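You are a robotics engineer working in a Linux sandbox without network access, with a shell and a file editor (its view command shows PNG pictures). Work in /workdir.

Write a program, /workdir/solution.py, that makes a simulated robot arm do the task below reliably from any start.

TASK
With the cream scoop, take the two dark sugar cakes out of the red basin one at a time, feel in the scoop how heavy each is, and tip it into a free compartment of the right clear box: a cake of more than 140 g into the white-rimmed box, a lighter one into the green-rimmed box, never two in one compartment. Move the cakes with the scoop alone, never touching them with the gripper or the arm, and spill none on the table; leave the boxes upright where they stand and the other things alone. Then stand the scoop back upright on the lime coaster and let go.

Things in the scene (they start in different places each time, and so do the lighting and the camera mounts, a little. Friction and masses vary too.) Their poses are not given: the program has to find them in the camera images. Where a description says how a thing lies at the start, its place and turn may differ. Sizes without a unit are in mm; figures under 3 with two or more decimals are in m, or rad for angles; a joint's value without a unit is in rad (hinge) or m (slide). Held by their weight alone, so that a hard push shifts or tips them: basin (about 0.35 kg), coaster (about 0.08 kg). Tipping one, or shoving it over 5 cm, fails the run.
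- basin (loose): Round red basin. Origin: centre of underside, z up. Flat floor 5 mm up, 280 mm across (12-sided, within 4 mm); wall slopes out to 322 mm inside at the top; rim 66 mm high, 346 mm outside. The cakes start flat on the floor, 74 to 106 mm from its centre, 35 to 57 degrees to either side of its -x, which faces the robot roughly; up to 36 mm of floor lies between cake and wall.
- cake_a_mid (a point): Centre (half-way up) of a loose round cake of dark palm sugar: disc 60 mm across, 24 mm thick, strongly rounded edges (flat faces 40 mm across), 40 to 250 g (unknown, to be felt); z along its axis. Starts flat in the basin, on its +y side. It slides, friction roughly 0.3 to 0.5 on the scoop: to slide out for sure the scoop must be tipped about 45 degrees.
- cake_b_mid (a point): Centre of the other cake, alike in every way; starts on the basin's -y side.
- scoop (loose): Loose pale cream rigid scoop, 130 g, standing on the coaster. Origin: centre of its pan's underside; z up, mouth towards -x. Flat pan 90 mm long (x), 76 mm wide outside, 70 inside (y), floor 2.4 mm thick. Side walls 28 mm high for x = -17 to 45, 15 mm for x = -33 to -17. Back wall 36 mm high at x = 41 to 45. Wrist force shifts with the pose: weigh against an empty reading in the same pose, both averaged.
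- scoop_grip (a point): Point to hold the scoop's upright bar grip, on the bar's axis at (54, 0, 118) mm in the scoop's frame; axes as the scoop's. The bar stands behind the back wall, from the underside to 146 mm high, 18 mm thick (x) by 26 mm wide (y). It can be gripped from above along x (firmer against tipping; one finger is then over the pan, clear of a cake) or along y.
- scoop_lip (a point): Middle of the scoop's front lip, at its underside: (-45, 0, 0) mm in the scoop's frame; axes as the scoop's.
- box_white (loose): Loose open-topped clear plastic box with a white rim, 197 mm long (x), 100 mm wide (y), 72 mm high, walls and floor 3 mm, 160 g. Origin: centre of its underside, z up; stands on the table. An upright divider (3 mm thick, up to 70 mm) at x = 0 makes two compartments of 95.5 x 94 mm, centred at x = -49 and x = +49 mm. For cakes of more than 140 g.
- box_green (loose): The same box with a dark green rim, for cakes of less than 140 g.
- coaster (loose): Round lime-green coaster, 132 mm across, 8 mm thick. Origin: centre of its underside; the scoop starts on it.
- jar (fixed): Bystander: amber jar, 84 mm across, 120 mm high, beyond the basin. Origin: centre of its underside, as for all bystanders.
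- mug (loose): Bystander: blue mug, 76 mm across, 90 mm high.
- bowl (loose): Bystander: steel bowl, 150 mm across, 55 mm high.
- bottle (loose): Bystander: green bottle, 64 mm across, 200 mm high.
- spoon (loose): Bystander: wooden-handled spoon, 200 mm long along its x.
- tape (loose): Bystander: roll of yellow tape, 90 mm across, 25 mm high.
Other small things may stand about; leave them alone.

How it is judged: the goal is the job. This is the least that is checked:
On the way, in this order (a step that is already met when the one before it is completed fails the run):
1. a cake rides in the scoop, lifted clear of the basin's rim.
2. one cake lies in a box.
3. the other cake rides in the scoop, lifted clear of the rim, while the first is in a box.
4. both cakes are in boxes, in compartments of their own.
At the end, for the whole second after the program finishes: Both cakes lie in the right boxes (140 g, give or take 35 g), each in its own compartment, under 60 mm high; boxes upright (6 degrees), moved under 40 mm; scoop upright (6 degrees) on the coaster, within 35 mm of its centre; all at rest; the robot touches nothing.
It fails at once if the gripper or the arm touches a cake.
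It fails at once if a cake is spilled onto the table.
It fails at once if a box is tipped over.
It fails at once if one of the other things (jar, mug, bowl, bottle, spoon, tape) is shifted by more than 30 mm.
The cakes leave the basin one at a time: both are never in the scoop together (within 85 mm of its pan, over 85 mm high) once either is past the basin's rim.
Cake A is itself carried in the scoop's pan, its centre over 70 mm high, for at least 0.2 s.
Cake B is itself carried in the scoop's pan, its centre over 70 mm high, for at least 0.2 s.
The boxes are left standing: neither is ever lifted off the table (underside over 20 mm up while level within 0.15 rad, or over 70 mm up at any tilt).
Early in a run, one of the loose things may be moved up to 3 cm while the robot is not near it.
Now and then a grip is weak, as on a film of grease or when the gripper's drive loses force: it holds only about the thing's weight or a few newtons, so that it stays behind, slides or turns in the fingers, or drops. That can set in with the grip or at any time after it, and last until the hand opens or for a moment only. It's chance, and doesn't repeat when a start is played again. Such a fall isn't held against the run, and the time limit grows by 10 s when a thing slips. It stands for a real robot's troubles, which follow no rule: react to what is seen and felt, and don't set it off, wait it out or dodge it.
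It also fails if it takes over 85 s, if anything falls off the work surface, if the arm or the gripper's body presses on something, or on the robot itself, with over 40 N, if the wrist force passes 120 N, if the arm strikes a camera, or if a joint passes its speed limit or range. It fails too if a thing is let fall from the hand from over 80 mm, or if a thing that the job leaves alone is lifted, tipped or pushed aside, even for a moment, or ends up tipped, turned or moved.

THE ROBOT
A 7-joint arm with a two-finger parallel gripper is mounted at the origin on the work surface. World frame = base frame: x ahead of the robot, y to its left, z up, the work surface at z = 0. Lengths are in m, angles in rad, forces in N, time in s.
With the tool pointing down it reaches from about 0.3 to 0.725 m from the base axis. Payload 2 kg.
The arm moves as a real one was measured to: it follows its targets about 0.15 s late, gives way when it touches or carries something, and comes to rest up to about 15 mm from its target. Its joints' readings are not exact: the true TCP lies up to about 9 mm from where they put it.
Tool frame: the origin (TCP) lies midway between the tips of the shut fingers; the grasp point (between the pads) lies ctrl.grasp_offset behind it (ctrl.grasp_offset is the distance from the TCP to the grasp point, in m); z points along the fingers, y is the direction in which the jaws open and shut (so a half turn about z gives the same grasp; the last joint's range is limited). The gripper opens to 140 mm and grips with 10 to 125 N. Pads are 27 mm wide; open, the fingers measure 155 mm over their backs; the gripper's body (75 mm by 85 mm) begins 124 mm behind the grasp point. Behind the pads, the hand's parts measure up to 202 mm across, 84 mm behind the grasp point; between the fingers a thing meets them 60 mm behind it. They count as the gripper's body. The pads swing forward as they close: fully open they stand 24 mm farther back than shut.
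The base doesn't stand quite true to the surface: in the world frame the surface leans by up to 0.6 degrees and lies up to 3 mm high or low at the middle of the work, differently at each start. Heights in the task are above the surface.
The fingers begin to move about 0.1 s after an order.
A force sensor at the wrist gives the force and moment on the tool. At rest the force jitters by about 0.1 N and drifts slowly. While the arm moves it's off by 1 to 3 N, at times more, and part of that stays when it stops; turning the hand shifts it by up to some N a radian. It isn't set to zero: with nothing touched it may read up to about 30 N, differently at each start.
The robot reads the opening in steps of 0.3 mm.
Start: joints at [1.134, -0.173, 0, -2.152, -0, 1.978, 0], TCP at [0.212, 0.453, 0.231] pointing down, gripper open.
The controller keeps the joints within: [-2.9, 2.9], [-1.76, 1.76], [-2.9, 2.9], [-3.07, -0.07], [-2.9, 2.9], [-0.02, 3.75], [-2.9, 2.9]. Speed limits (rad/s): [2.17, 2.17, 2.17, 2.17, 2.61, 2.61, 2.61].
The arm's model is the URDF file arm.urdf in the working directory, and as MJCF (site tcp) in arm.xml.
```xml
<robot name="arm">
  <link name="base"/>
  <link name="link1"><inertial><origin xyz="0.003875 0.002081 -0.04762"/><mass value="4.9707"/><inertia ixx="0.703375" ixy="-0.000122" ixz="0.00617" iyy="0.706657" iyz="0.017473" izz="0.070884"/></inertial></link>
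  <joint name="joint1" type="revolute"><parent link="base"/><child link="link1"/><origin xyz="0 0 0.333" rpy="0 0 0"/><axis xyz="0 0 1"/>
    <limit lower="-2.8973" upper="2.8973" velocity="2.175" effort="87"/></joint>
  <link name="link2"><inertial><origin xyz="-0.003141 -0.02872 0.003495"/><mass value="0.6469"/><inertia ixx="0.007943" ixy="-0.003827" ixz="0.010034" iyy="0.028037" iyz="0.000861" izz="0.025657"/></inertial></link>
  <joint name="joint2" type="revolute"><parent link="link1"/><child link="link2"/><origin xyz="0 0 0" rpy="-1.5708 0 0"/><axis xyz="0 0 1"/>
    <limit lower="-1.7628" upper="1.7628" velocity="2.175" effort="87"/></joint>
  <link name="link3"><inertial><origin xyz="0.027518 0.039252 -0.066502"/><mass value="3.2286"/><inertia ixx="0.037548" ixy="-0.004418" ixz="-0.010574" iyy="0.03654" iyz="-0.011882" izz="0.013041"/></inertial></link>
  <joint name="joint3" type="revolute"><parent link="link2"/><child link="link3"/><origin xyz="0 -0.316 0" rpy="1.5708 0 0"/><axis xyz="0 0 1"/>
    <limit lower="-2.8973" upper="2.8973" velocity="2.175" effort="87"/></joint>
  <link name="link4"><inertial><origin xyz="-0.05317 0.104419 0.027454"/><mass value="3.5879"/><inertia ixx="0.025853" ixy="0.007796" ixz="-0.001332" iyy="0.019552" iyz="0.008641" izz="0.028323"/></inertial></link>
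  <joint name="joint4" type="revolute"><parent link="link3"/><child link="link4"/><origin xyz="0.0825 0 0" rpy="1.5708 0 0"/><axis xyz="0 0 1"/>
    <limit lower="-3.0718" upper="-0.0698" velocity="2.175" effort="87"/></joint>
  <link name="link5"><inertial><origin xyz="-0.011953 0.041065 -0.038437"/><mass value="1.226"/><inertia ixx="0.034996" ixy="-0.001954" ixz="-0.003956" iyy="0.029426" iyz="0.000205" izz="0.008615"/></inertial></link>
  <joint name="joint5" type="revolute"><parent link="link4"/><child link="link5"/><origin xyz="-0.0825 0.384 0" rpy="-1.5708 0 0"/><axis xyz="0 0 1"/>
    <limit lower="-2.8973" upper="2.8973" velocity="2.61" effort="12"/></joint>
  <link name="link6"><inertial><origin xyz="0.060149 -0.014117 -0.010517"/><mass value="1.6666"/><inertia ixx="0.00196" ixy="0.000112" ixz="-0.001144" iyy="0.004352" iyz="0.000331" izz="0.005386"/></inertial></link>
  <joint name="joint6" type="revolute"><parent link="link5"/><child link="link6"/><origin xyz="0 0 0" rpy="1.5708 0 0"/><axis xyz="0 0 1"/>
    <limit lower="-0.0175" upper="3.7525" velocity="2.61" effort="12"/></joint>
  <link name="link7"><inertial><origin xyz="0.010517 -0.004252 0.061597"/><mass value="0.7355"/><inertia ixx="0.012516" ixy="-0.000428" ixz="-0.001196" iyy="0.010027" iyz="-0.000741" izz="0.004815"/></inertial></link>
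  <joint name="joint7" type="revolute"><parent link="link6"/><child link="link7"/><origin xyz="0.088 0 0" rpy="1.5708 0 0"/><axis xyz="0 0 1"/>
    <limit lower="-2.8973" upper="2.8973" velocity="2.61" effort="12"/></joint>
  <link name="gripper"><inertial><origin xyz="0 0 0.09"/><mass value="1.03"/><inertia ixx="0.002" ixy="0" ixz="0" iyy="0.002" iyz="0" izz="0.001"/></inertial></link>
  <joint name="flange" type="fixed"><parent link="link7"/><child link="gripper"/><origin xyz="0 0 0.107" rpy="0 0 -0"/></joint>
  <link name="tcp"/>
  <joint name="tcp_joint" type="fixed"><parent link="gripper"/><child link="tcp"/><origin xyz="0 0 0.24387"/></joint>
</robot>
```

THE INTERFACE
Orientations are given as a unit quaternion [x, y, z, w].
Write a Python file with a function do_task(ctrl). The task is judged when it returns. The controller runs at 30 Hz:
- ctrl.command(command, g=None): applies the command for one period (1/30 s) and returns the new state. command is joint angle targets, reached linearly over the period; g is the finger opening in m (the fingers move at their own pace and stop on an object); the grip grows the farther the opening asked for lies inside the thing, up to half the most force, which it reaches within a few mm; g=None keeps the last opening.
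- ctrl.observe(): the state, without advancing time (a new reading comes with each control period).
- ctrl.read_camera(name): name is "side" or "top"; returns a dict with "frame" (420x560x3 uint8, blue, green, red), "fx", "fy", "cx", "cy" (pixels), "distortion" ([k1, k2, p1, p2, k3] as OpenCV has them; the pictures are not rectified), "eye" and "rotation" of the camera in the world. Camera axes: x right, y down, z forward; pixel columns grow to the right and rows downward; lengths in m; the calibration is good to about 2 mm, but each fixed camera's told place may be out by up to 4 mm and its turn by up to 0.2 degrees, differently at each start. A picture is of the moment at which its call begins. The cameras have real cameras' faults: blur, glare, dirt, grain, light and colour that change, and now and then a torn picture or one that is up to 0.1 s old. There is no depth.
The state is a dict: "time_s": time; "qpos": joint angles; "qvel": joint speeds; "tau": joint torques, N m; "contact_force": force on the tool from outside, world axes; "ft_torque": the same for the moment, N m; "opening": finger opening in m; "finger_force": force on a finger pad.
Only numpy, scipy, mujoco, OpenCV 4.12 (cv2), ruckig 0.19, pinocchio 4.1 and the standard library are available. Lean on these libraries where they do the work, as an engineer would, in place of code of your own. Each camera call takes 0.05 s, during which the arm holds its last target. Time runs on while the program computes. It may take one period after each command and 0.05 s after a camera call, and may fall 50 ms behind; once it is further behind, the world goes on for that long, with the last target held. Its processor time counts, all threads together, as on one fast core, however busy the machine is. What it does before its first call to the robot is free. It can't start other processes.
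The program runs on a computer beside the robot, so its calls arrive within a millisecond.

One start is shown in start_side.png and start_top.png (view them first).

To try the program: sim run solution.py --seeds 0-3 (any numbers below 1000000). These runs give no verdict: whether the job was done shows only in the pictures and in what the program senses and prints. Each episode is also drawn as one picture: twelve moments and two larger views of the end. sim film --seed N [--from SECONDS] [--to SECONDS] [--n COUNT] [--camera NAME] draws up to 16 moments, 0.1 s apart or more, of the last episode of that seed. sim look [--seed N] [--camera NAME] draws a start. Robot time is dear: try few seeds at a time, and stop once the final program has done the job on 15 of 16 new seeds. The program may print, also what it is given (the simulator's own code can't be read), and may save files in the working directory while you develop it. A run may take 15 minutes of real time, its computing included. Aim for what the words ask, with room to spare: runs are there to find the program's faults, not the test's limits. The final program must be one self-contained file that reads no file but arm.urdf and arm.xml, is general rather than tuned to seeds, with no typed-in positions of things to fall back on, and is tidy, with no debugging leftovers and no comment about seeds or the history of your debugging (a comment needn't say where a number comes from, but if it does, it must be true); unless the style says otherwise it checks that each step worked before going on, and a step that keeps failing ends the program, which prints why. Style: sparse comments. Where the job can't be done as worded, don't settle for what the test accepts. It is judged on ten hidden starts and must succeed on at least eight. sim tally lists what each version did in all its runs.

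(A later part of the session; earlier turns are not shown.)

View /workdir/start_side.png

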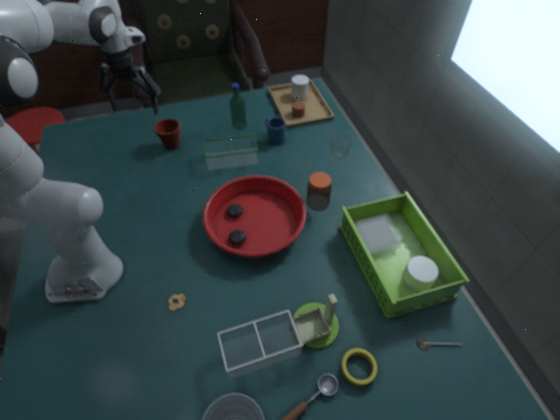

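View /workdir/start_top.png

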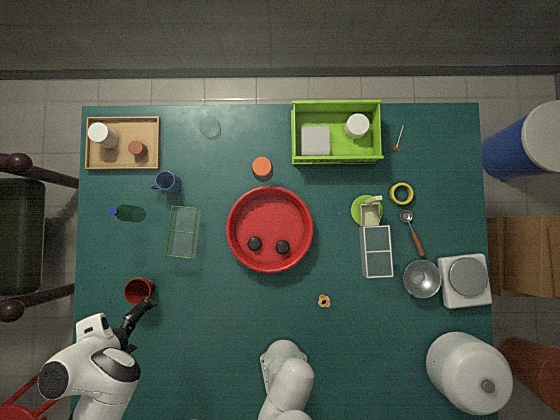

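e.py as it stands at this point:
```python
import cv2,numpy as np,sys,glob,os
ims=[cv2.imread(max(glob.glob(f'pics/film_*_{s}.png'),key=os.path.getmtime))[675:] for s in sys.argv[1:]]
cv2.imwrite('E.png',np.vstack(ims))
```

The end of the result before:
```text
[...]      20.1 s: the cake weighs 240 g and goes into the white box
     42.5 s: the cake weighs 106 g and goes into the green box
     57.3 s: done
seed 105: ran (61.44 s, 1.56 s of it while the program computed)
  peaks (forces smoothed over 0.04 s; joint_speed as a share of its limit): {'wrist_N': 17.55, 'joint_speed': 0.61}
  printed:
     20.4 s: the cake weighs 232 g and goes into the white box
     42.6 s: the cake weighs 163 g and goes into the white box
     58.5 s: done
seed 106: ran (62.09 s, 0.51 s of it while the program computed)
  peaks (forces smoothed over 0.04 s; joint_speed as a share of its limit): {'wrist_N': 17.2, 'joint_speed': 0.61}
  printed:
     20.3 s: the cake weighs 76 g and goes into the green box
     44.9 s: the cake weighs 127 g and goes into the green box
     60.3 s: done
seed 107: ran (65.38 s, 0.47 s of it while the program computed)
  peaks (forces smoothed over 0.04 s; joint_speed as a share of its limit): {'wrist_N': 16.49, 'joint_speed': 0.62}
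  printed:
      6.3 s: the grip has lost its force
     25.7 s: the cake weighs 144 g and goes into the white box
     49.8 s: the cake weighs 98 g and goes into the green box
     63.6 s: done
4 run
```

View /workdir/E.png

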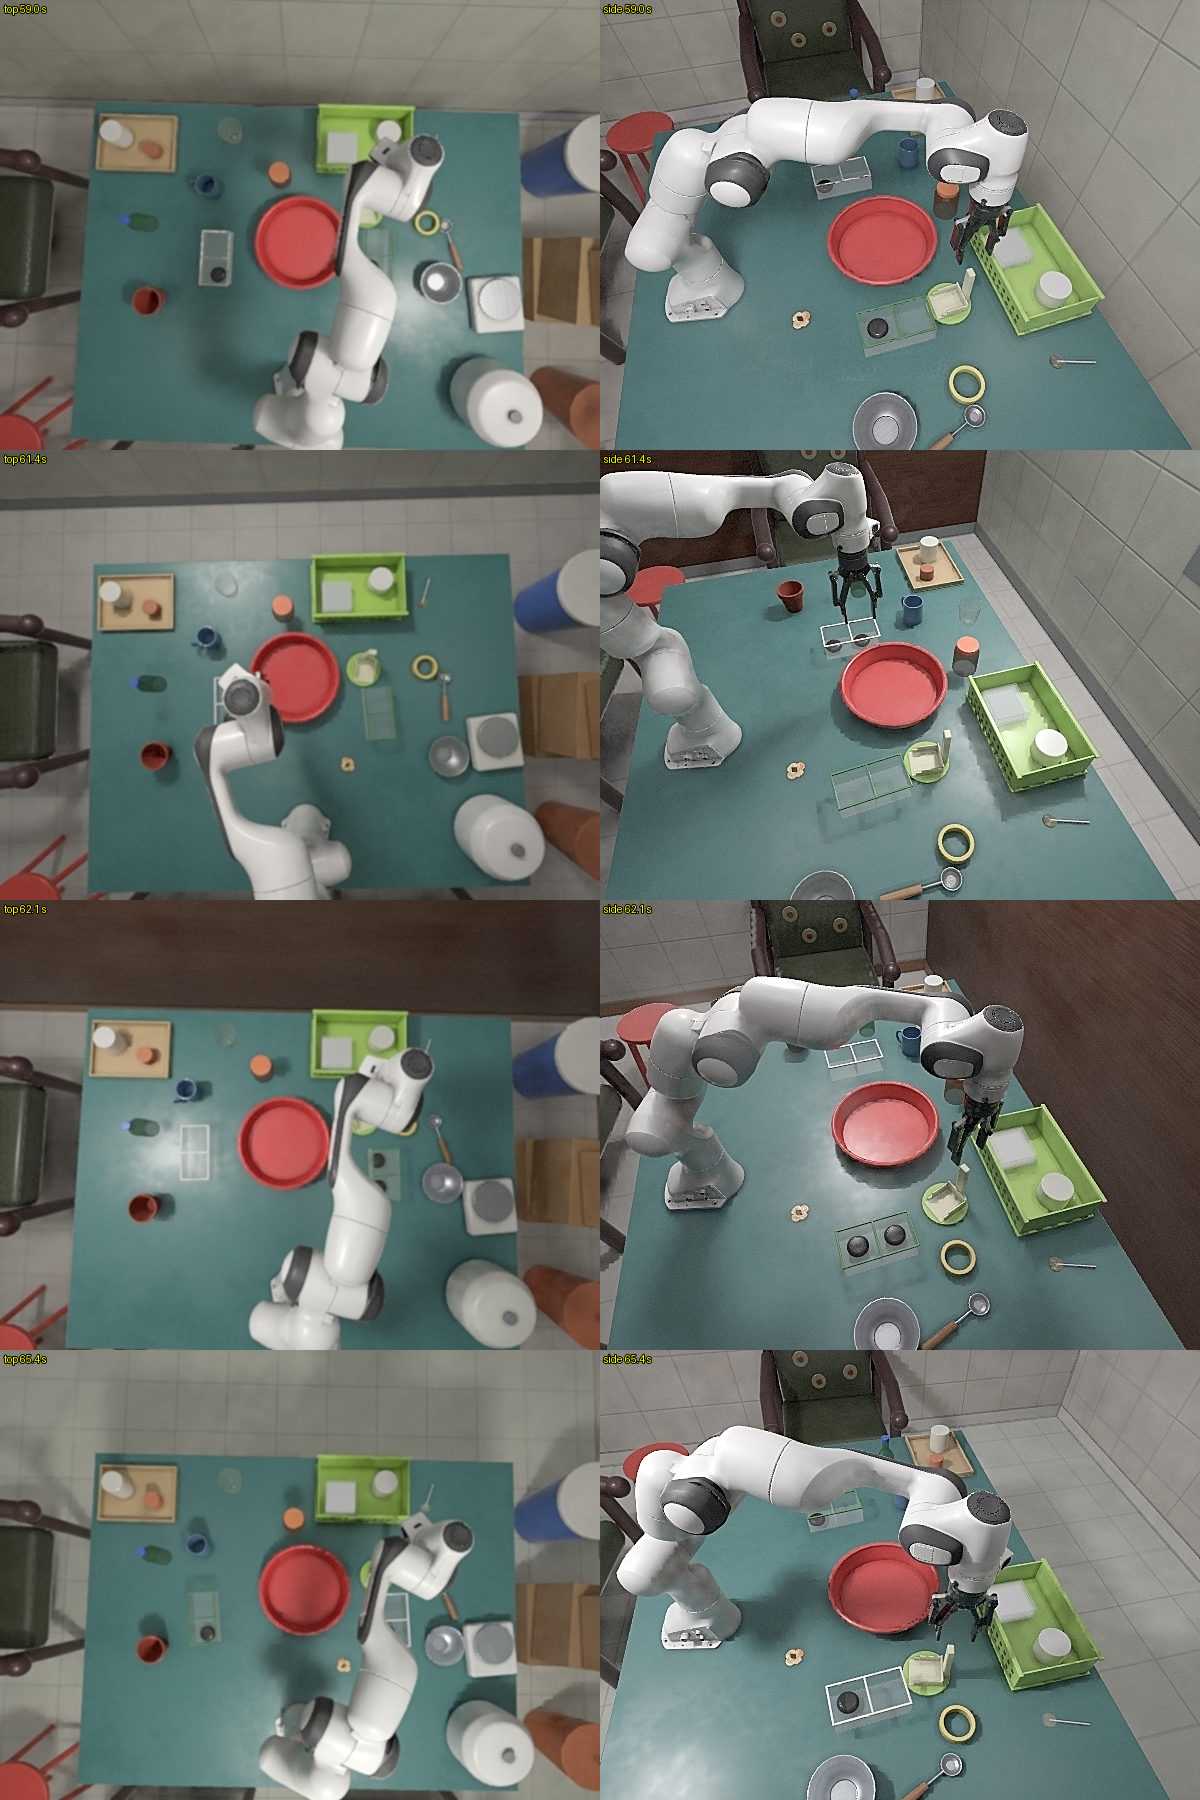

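```bash
cd /workdir && sim run solution.py --seeds 108-111 2>&1 | tee s3.txt | grep -v drawn; python e.py 108 109 110 111
```

View /workdir/E.png

```text
seed 108: ran (60.13 s, 0.35 s of it while the program computed)
  peaks (forces smoothed over 0.04 s; joint_speed as a share of its limit): {'wrist_N': 16.97, 'joint_speed': 0.61}
  printed:
     20.6 s: the cake weighs 160 g and goes into the white box
     43.0 s: the cake weighs 42 g and goes into the green box
     58.4 s: done
seed 109: ran (65.59 s, 0.36 s of it while the program computed)
  peaks (forces smoothed over 0.04 s; joint_speed as a share of its limit): {'wrist_N': 16.64, 'joint_speed': 0.62}
  printed:
      6.2 s: the grip has lost its force
     25.4 s: the cake weighs 86 g and goes into the green box
     50.1 s: the cake weighs 211 g and goes into the white box
     63.8 s: done
seed 110: ran (61.61 s, 0.42 s of it while the program computed)
  peaks (forces smoothed over 0.04 s; joint_speed as a share of its limit): {'wrist_N': 16.09, 'joint_speed': 0.61}
  printed:
     20.8 s: the cake weighs 88 g and goes into the green box
     44.2 s: the cake weighs 222 g and goes into the white box
     59.9 s: done
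seed 111: ran (59.65 s, 0.4 s of it while the program computed)
  peaks (forces smoothed over 0.04 s; joint_speed as a share of its limit): {'wrist_N': 16.48, 'joint_speed': 0.6}
  printed:
     20.3 s: the cake weighs 225 g and goes into the white box
     44.4 s: the cake weighs 114 g and goes into the green box
     57.9 s: done
4 run
```

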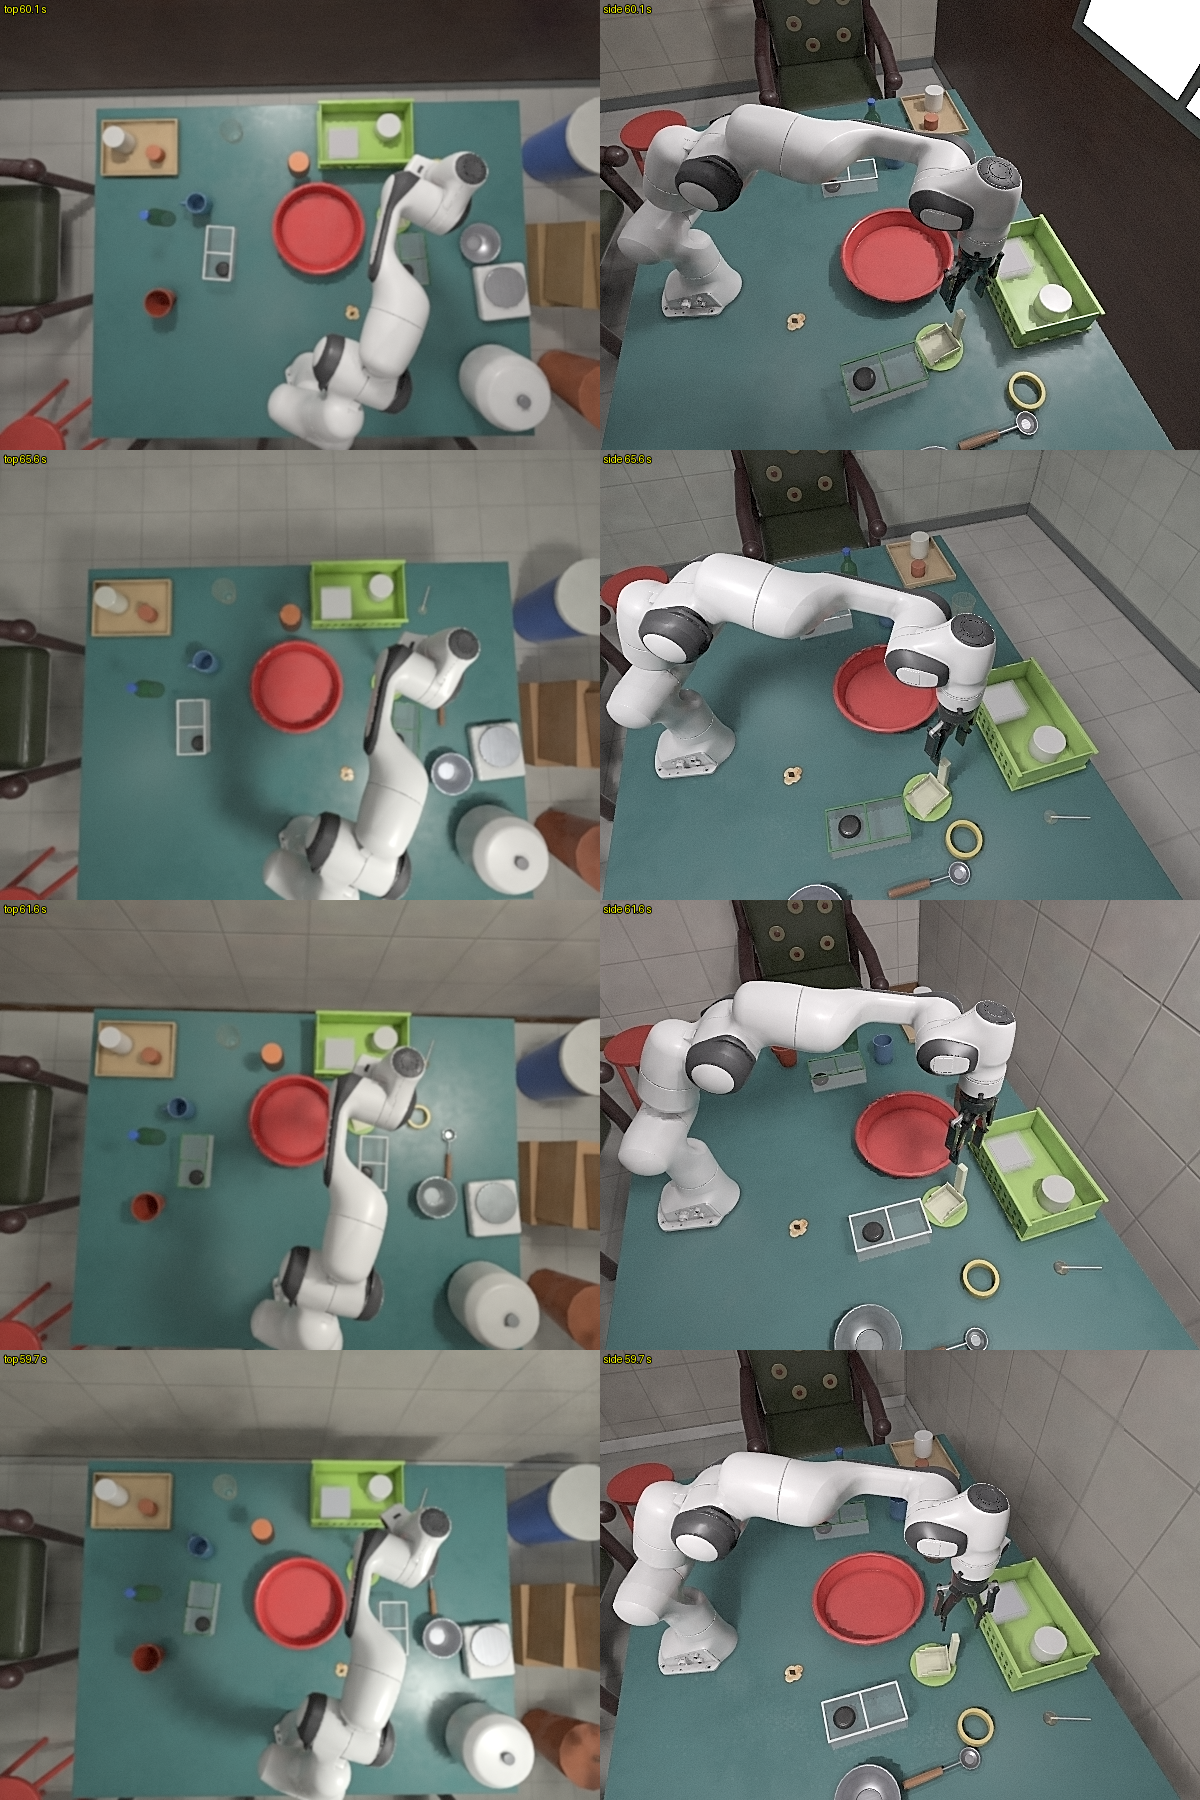

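```bash
cd /workdir && sim run solution.py --seeds 112-115 2>&1 | tee s4.txt | grep -v drawn; python e.py 112 113 114 115; sim tally | tail -4
```

View /workdir/E.png

```text
seed 112: ran (66.63 s, 0.42 s of it while the program computed)
  peaks (forces smoothed over 0.04 s; joint_speed as a share of its limit): {'wrist_N': 16.58, 'joint_speed': 0.61}
  printed:
      6.2 s: the grip has lost its force
     10.3 s: the grip has lost its force
     28.4 s: the cake weighs 251 g and goes into the white box
     50.9 s: the cake weighs 258 g and goes into the white box
     64.9 s: done
seed 113: ran (59.48 s, 0.43 s of it while the program computed)
  peaks (forces smoothed over 0.04 s; joint_speed as a share of its limit): {'wrist_N': 16.52, 'joint_speed': 0.6}
  printed:
     20.1 s: the cake weighs 79 g and goes into the green box
     44.5 s: the cake weighs 206 g and goes into the white box
     57.7 s: done
seed 114: ran (62.25 s, 0.53 s of it while the program computed)
  peaks (forces smoothed over 0.04 s; joint_speed as a share of its limit): {'wrist_N': 17.26, 'joint_speed': 0.62}
  printed:
     20.2 s: the cake weighs 158 g and goes into the white box
     45.3 s: the cake weighs 240 g and goes into the white box
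     60.5 s: done
seed 115: ran (66.22 s, 0.57 s of it while the program computed)
  peaks (forces smoothed over 0.04 s; joint_speed as a share of its limit): {'wrist_N': 16.75, 'joint_speed': 0.62}
  printed:
      9.6 s: the grip has lost its force
     28.0 s: the cake weighs 126 g and goes into the green box
     50.4 s: the cake weighs 124 g and goes into the green box
     64.5 s: done
4 run
version 8, devi.py: 5 runs, on seeds 3,5-8; peak wrist force 18 N, highest fall 87 mm, largest shift of a thing to be left alone 10 mm
version 9, devi.py: 3 runs, on seeds 3-5; peak wrist force 39 N, highest fall 34 mm, largest shift of a thing to be left alone 25 mm
version 10, dev.py: 4 runs, on seeds 9-12; peak wrist force 18 N, highest fall 41 mm, largest shift of a thing to be left alone 9 mm
version 11, solution.py as it stands: 16 runs, on seeds 100-115; peak wrist force 18 N, highest fall 42 mm, largest shift of a thing to be left alone 32 mm
```

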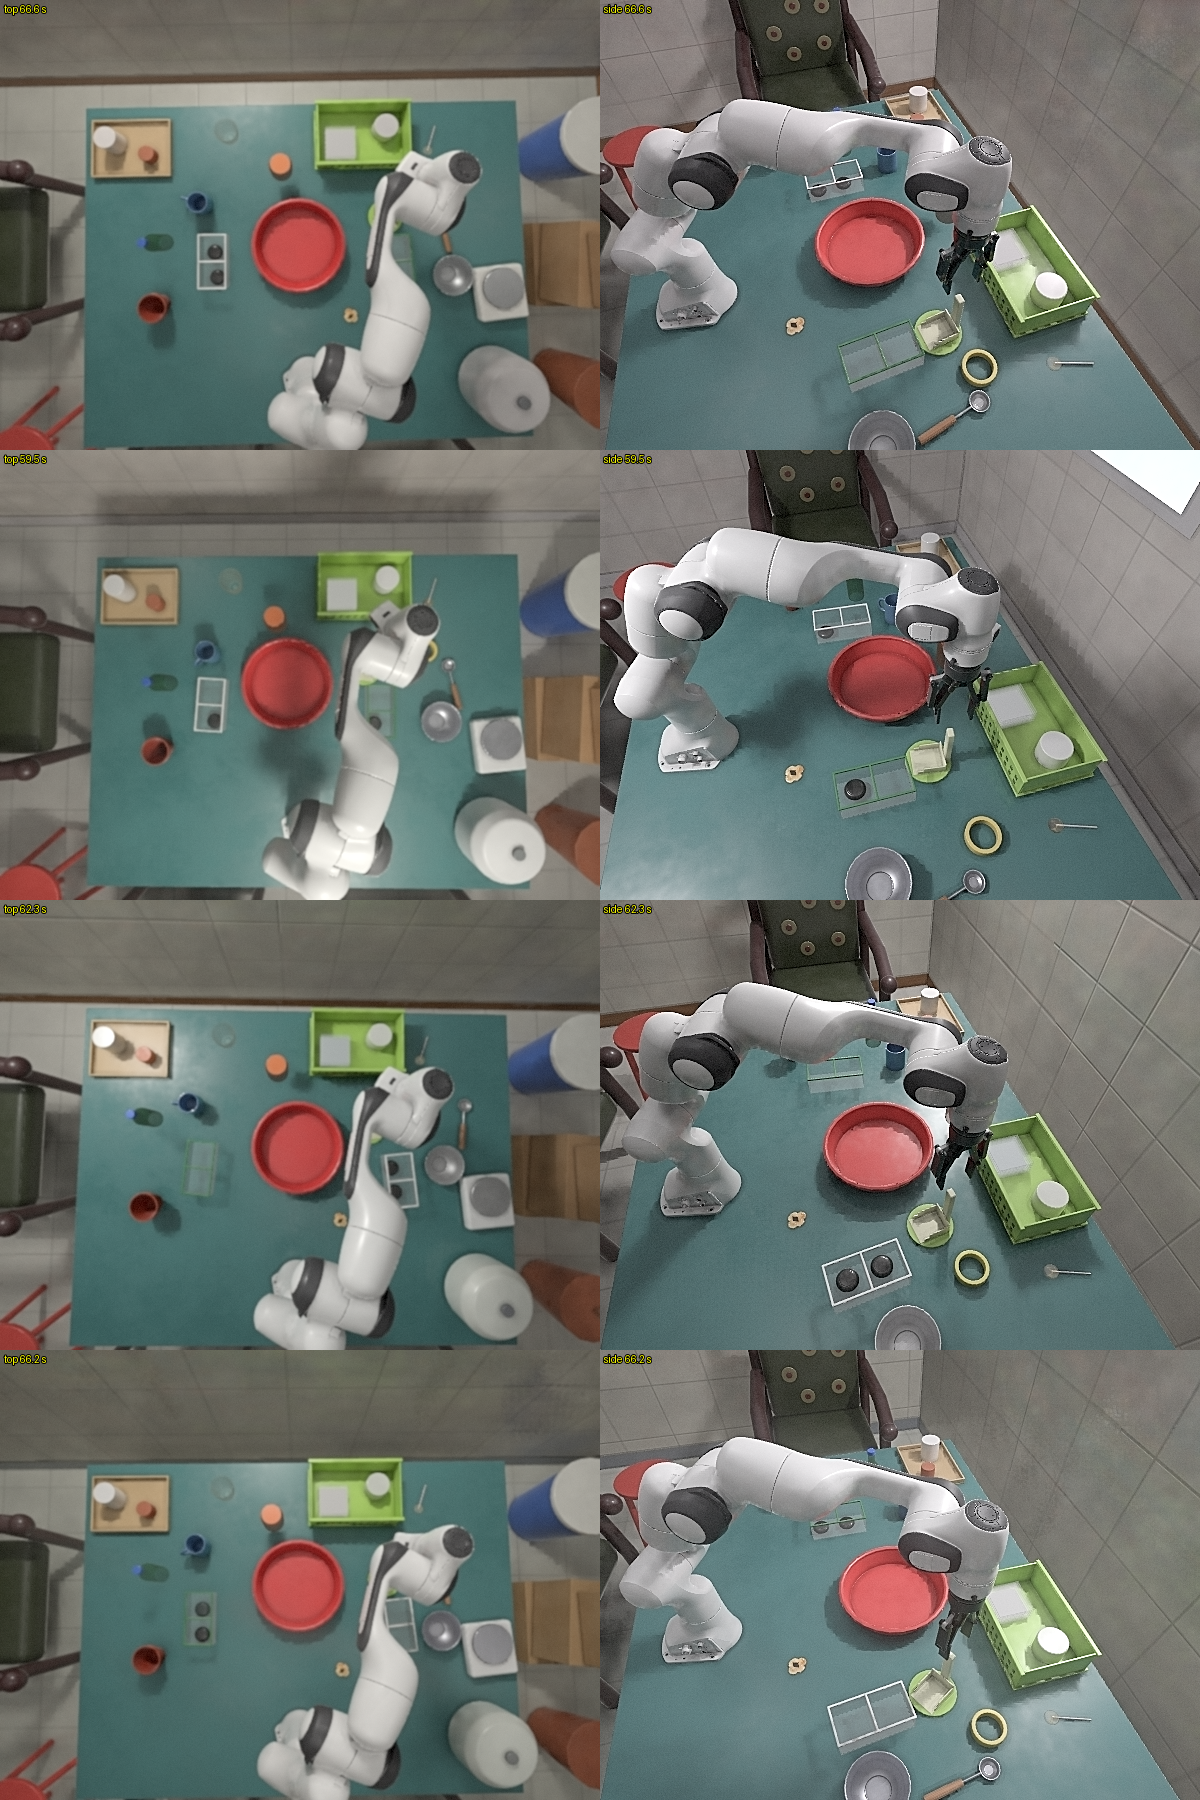

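```bash
cd /workdir && sim film --help 2>&1 | head -20; sim film --seed 112 --from 0 --to 66 --n 2 --camera top; python -c "
import cv2,glob,os
f=max(glob.glob('pics/*'),key=os.path.getmtime);print(f,cv2.imread(f).shape)"
```

```text
usage: sim film [-h] [--seed SEED] [--from START] [--to STOP] [--n N]
                [--camera CAMERA]

options:
  -h, --help       show this help message and exit
  --seed SEED
  --from START
  --to STOP
  --n N
  --camera CAMERA
picture: /workdir/pics/part_2_112.png
pics/part_2_112.png (450, 1200, 3)
```

```bash
cd /workdir && for s in $(seq 100 115); do T=$(cat s?.txt | grep "^seed $s: ran" | sed 's/.*ran (\([0-9.]*\) s.*/\1/'); sim film --seed $s --from 0 --to $T --n 2 --camera top; done >/dev/null; python -c "
import cv2,glob,os,numpy as np
out=[]
for s in range(100,116):
  im=cv2.imread(max(glob.glob(f'pics/part_*_{s}.png'),key=os.path.getmtime)); a,b=im[:,:600],im[:,600:]
  g=lambda x:x[...,2]
  o=np.dstack([g(b),g(b),g(a)])[90:370,70:540].copy(); cv2.putText(o,str(s),(5,20),0,.7,(0,255,255),2); out.append(o)
cv2.imwrite('E.png',np.vstack([np.hstack(out[i:i+4]) for i in range(0,16,4)]))"
```

View /workdir/E.png

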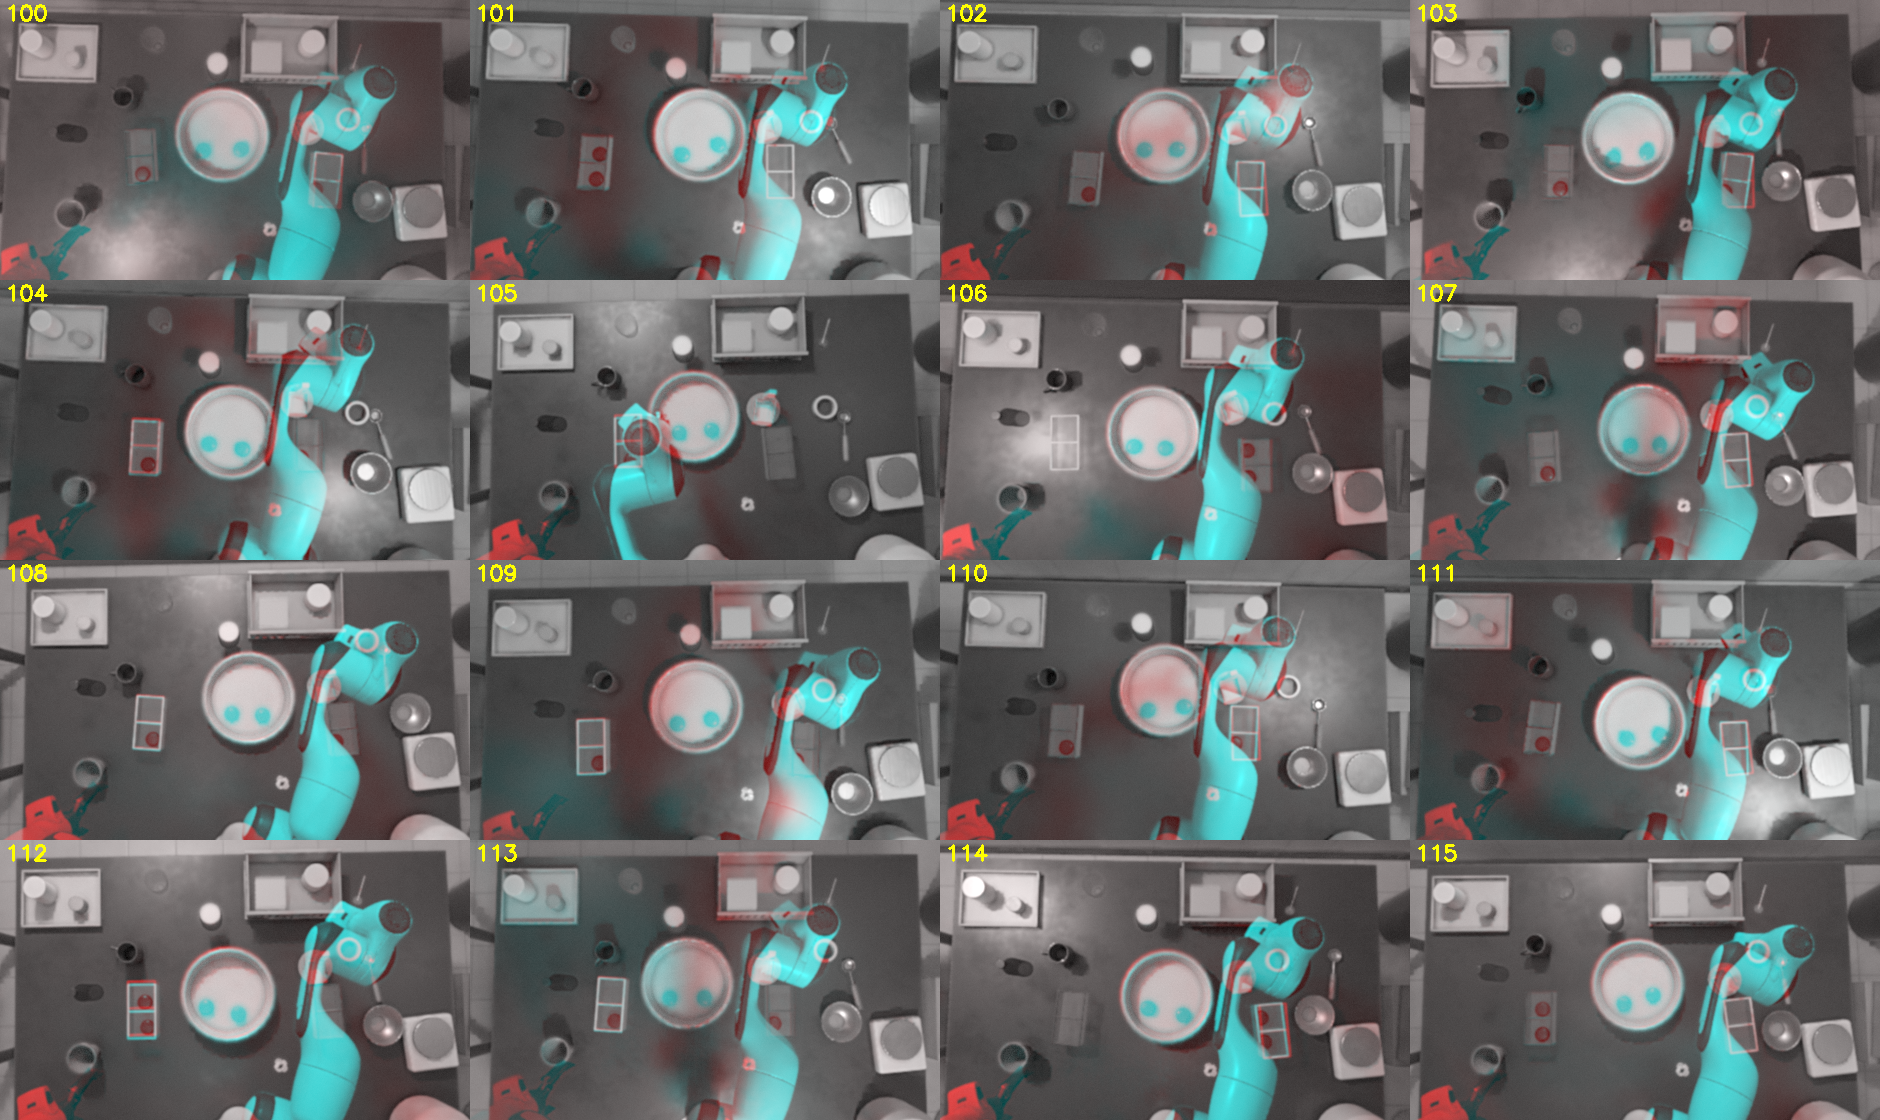

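```bash
cd /workdir && for s in $(seq 100 115); do T=$(cat s?.txt | grep "^seed $s: ran" | sed 's/.*ran (\([0-9.]*\) s.*/\1/'); sim film --seed $s --from 0 --to $T --n 2 --camera side; done >/dev/null; python -c "
import cv2,glob,os,numpy as np
out=[]
for s in range(100,116):
  im=cv2.imread(max(glob.glob(f'pics/part_*_{s}.png'),key=os.path.getmtime)); a,b=im[:,:600],im[:,600:]
  g=lambda x:x[...,1]
  o=np.dstack([g(b),g(b),g(a)])[170:450,170:500].copy(); cv2.putText(o,str(s),(5,20),0,.7,(0,255,255),2); out.append(o)
cv2.imwrite('E.png',cv2.resize(np.vstack([np.hstack(out[i:i+4]) for i in range(0,16,4)]),None,fx=1.4,fy=1.4))"
```

View /workdir/E.png

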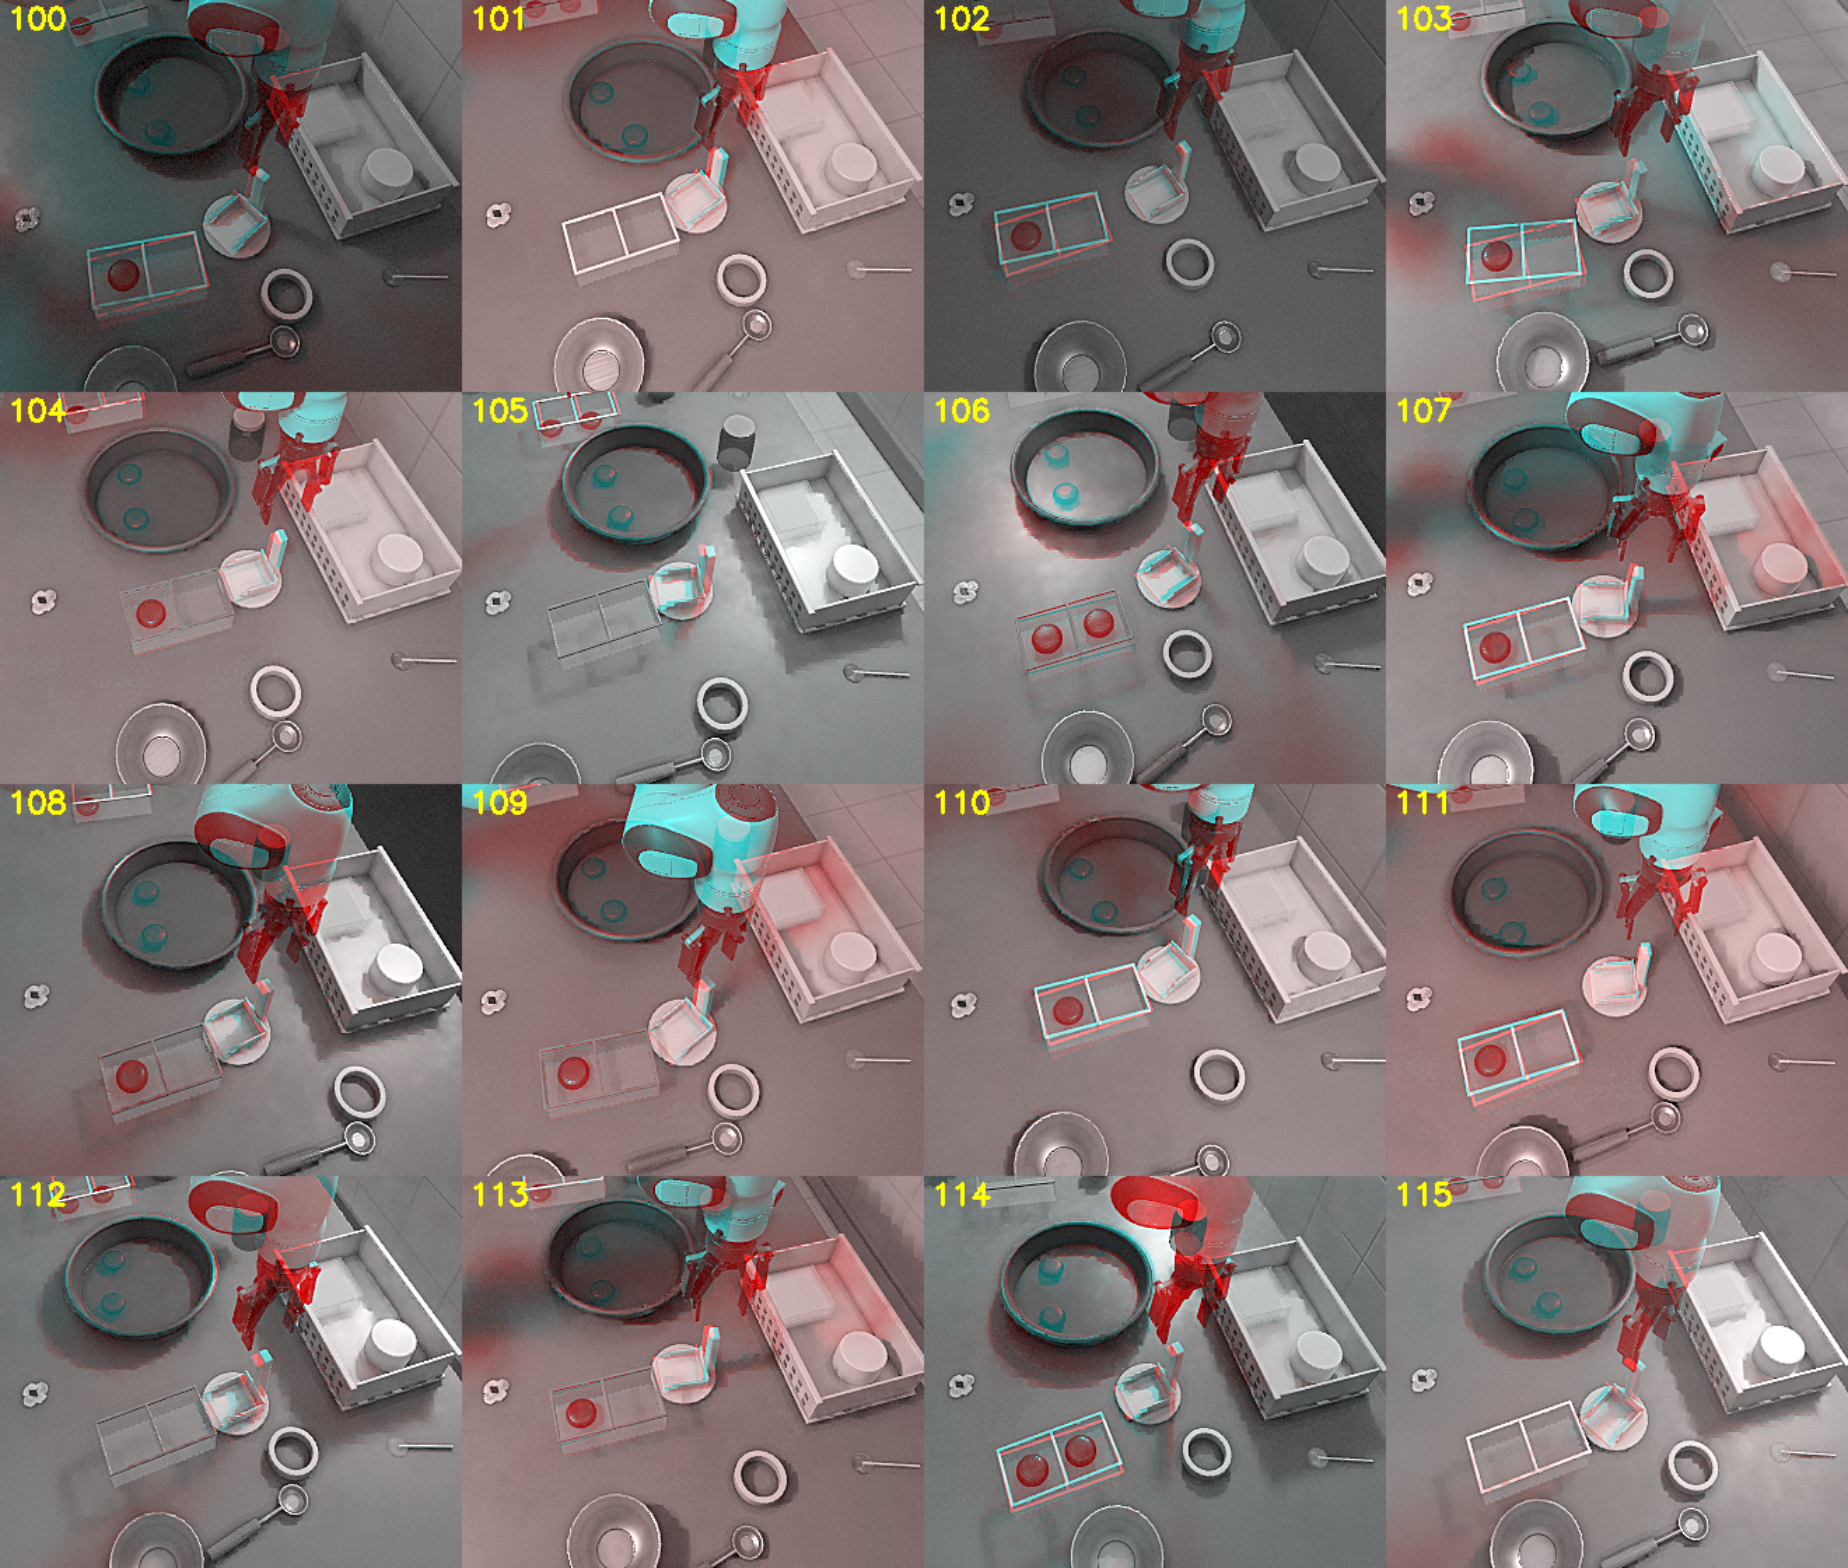

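```bash
cd /workdir && sim film --seed 103 --from 25.6 --to 28.6 --n 16 --camera side; python -c "
import cv2,glob,os
f=max(glob.glob('pics/*'),key=os.path.getmtime);im=cv2.imread(f);print(f,im.shape);cv2.imwrite('E.png',im)"
```

View /workdir/E.png

```text
picture: /workdir/pics/part_35_103.png
pics/part_35_103.png (900, 1200, 3)
```

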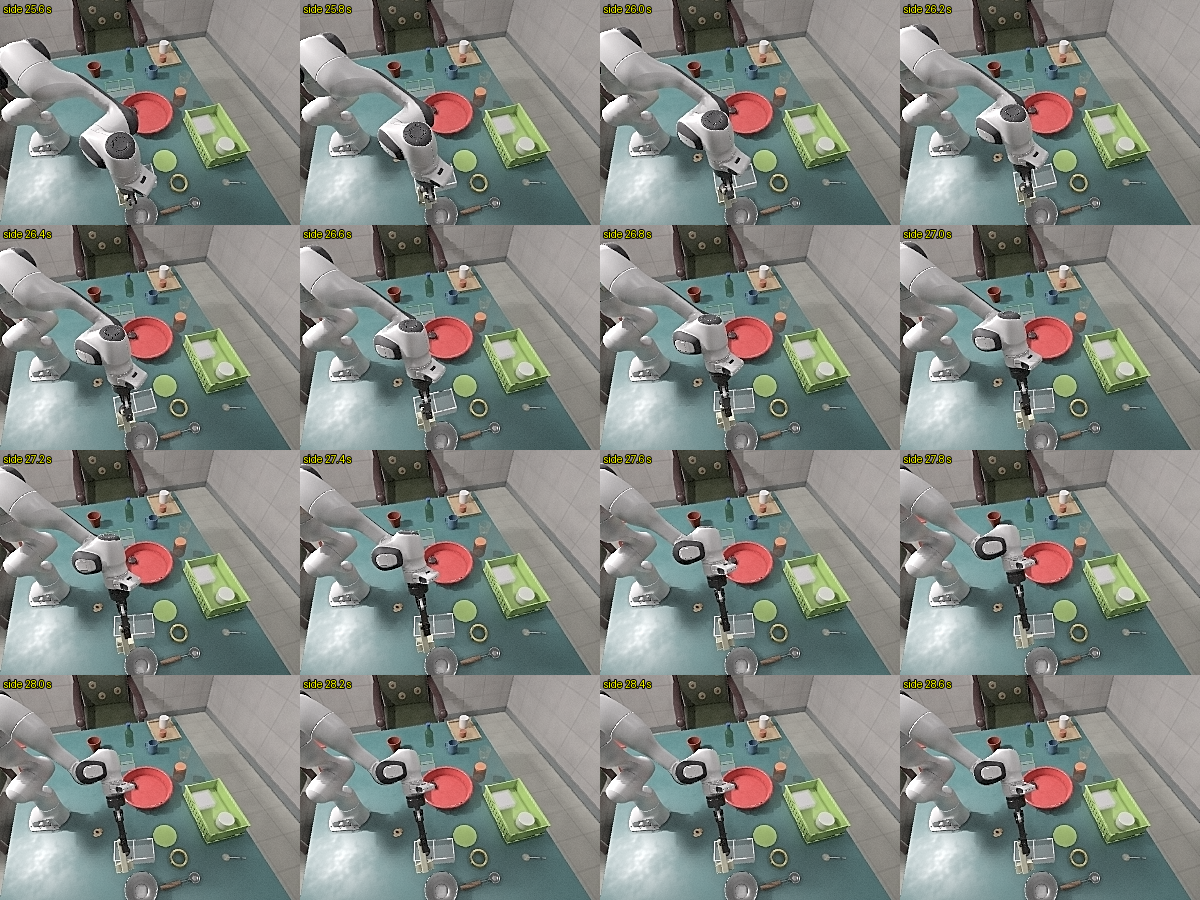

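```bash
cd /workdir && for t in "26.6 26.7" "26.8 26.9" "27.0 27.1"; do set -- $t; sim film --seed 103 --from $1 --to $2 --n 2 --camera side; done; python -c "
import cv2,glob,os,numpy as np
fs=sorted(glob.glob('pics/part_*_103.png'),key=os.path.getmtime)[-3:]
o=[cv2.resize(cv2.imread(f)[300:420,x+200:x+340],None,fx=4,fy=4,interpolation=cv2.INTER_CUBIC) for f in fs for x in (0,600)]
cv2.imwrite('E.png',np.vstack([np.hstack(o[:3]),np.hstack(o[3:])]))"
cat > m.py <<'E'
import pickle,glob,os,io,contextlib
from dev import *
L,P=pickle.load(open('logs/86304.pkl','rb')); cam={n:r for n,o,r in P}
for s in range(100,116):
  fs=sorted(glob.glob(f'pics/part_*_{s}.png'),key=lambda f:int(f.split('_')[1]))
  if s==112: fs=fs[1:]
  V=[[View([dict(cam[n],frame=cv2.resize(cv2.imread(f)[:,x:x+600],(560,420)))]*3,np.zeros(3)) for n,f in zip(('top','side'),fs)] for x in (0,600)]
  b0=find_basin(V[0][1],find_basin(V[0][0])[1])[1]; b1=find_basin(V[1][1],b0)[1]
  out=f'{s} basin {np.linalg.norm(b1-b0)*1e3:.0f}'
  for nm,l in(('w',white_lines),('g',green_lines)):
    t=find_box(V[0][:1],l); k=int(t[1][1]<0)
    a=find_box(V[0][k:k+1],l,t[1:]); b=find_box(V[1][k:k+1],l,a[1:])
    out+=f' | {nm}{"LR"[k]} sc {a[0]:.2f} {b[0]:.2f} {np.linalg.norm(a[1]-b[1])*1e3:.0f} mm {np.degrees(b[2]-a[2]):.0f} deg'
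  print(out)
E
python m.py
```

View /workdir/E.png

```text
picture: /workdir/pics/part_36_103.png
picture: /workdir/pics/part_37_103.png
picture: /workdir/pics/part_38_103.png
100 basin 6 | wR sc 0.49 0.45 9 mm -4 deg | gL sc 0.14 0.18 4 mm 0 deg
101 basin 8 | wR sc 0.46 0.52 0 mm 0 deg | gL sc 0.22 0.18 9 mm 0 deg
102 basin 6 | wR sc 0.59 0.58 14 mm -6 deg | gR sc 0.19 0.18 54 mm 0 deg
103 basin 3 | wR sc 0.45 0.52 17 mm -9 deg | gL sc 0.21 0.23 3 mm -1 deg
104 basin 5 | wL sc 0.47 0.33 9 mm 0 deg | gR sc 0.49 0.51 4 mm -2 deg
105 basin 8 | wL sc 0.44 0.14 10 mm 0 deg | gR sc 0.43 0.43 1 mm 0 deg
106 basin 5 | wL sc 0.13 0.14 0 mm 0 deg | gR sc 0.43 0.43 9 mm 3 deg
107 basin 6 | wR sc 0.48 0.50 6 mm -3 deg | gL sc 0.23 0.25 1 mm -1 deg
108 basin 5 | wL sc 0.45 0.48 4 mm 0 deg | gR sc 0.29 0.51 24 mm 0 deg
109 basin 6 | wL sc 0.41 0.42 5 mm 0 deg | gR sc 0.53 0.52 3 mm -1 deg
110 basin 4 | wR sc 0.50 0.53 8 mm -3 deg | gL sc 0.24 0.24 3 mm 0 deg
111 basin 6 | wR sc 0.46 0.52 10 mm -5 deg | gL sc 0.24 0.20 5 mm -1 deg
112 basin 8 | wL sc 0.51 0.53 13 mm -1 deg | gR sc 0.47 0.46 2 mm 1 deg
113 basin 3 | wL sc 0.39 0.46 4 mm 0 deg | gR sc 0.49 0.50 3 mm -2 deg
114 basin 8 | wR sc 0.53 0.52 12 mm 2 deg | gL sc 0.22 0.23 0 mm 0 deg
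115 basin 6 | wR sc 0.49 0.45 0 mm 0 deg | gL sc 0.21 0.22 4 mm -1 deg
```

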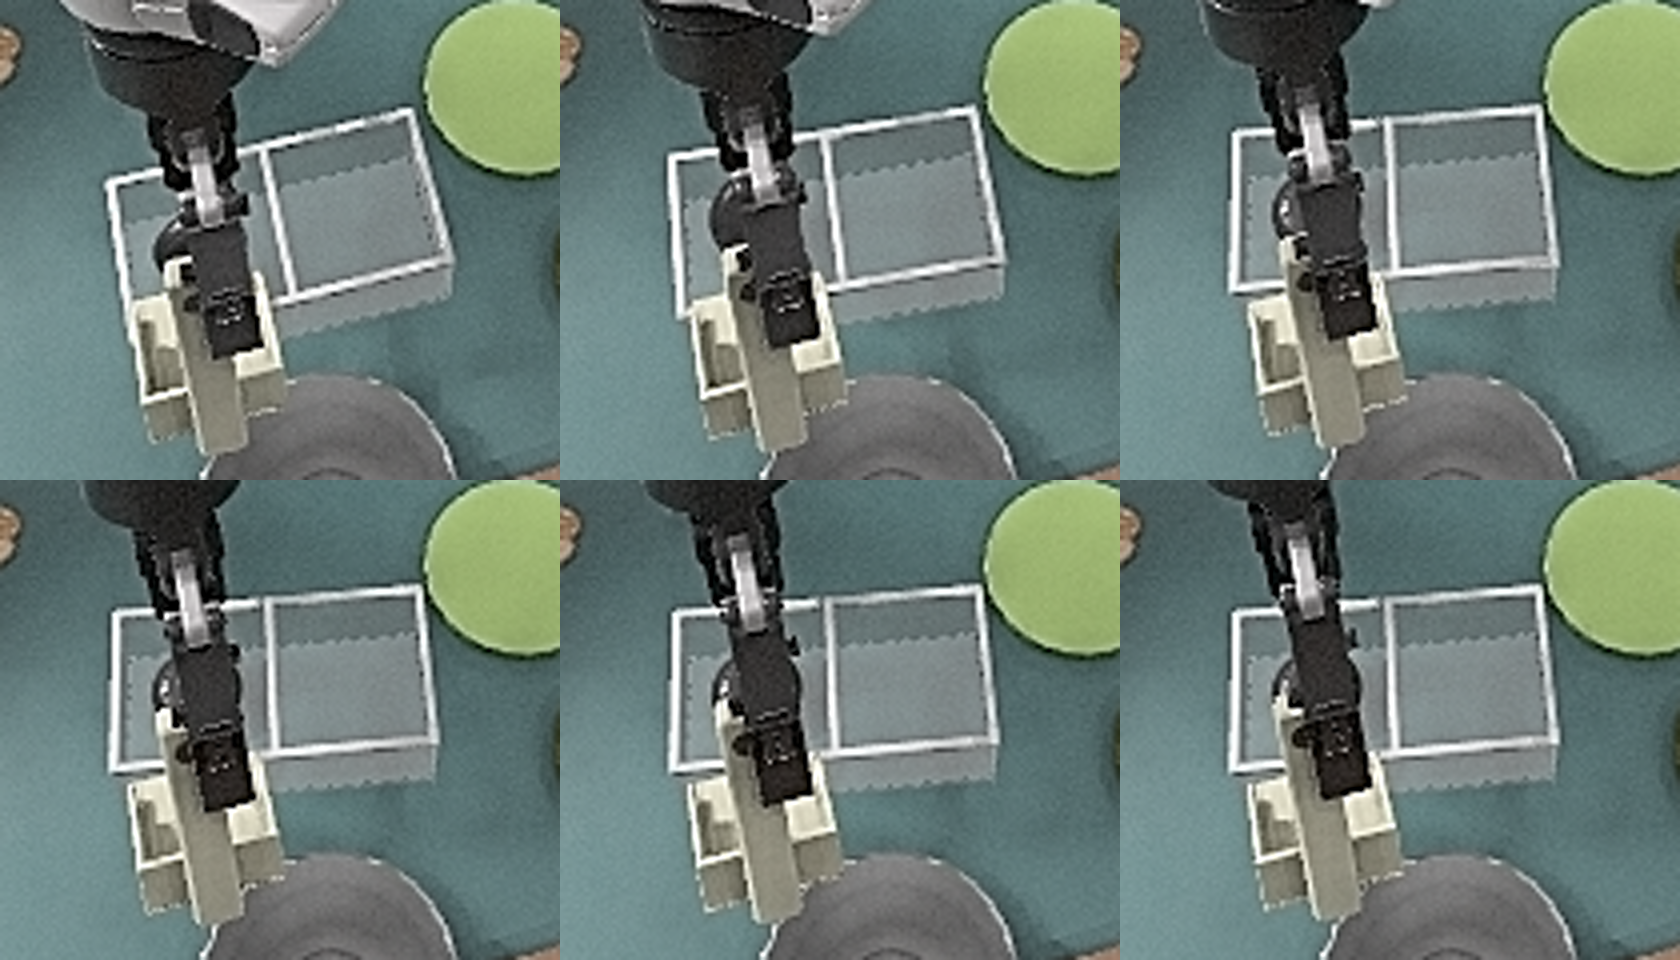

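```bash
cd /workdir && grep -n -i -E "DBG|seed|pickle|open\(|print\(" solution.py; grep -n "#" solution.py | grep -v -- "-----"; wc -l solution.py; sim tally | tail -1
```

```text
626:        print(f"{self.arm.state['time_s']:5.1f} s: {text}")
19:SCOOP_PARTS = np.array([  # x, y and z ranges of floor, side walls, back wall and bar
39:# The arm's servo, fitted to its recorded torques.
221:    # Seen at a slant, the outside of the near wall hides where the rim ends.
251:    # The rounded edge, thrown onto the level plane through the centre along the line of sight.
315:    # The near wall's outside mirrors its surroundings, so its top edge stands in for its foot.
473:        self.error = np.zeros(3)  # where the cameras see the tool, less where the joints put it
483:        self.wary = False  # whether a weak grip interrupts the motion
619:        self.filled = []  # the compartments that hold a cake
620:        self.tare = self.mass = None  # of the cake in hand
621:        self.aimed = None  # the box over which a cake was last tipped, until it is seen there
622:        self.outward = None  # from the basin's centre towards the cake last swept
634:    # ---- looking
644:            # Both cameras' told places are a little out: make them agree on the basin.
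718:    # ---- the scoop
821:            # The scoop may hang lower than it did, so it crosses the rims higher.
850:    # ---- the cakes
988:        # With its mouth towards the robot, the hand does not hide the scoop from the side camera.
994:        arm.wary = False  # once begun, tipping is the quickest way to be rid of the cake
1034 solution.py
version 11, solution.py as it stands: 16 runs, on seeds 100-115; peak wrist force 18 N, highest fall 42 mm, largest shift of a thing to be left alone 32 mm
```

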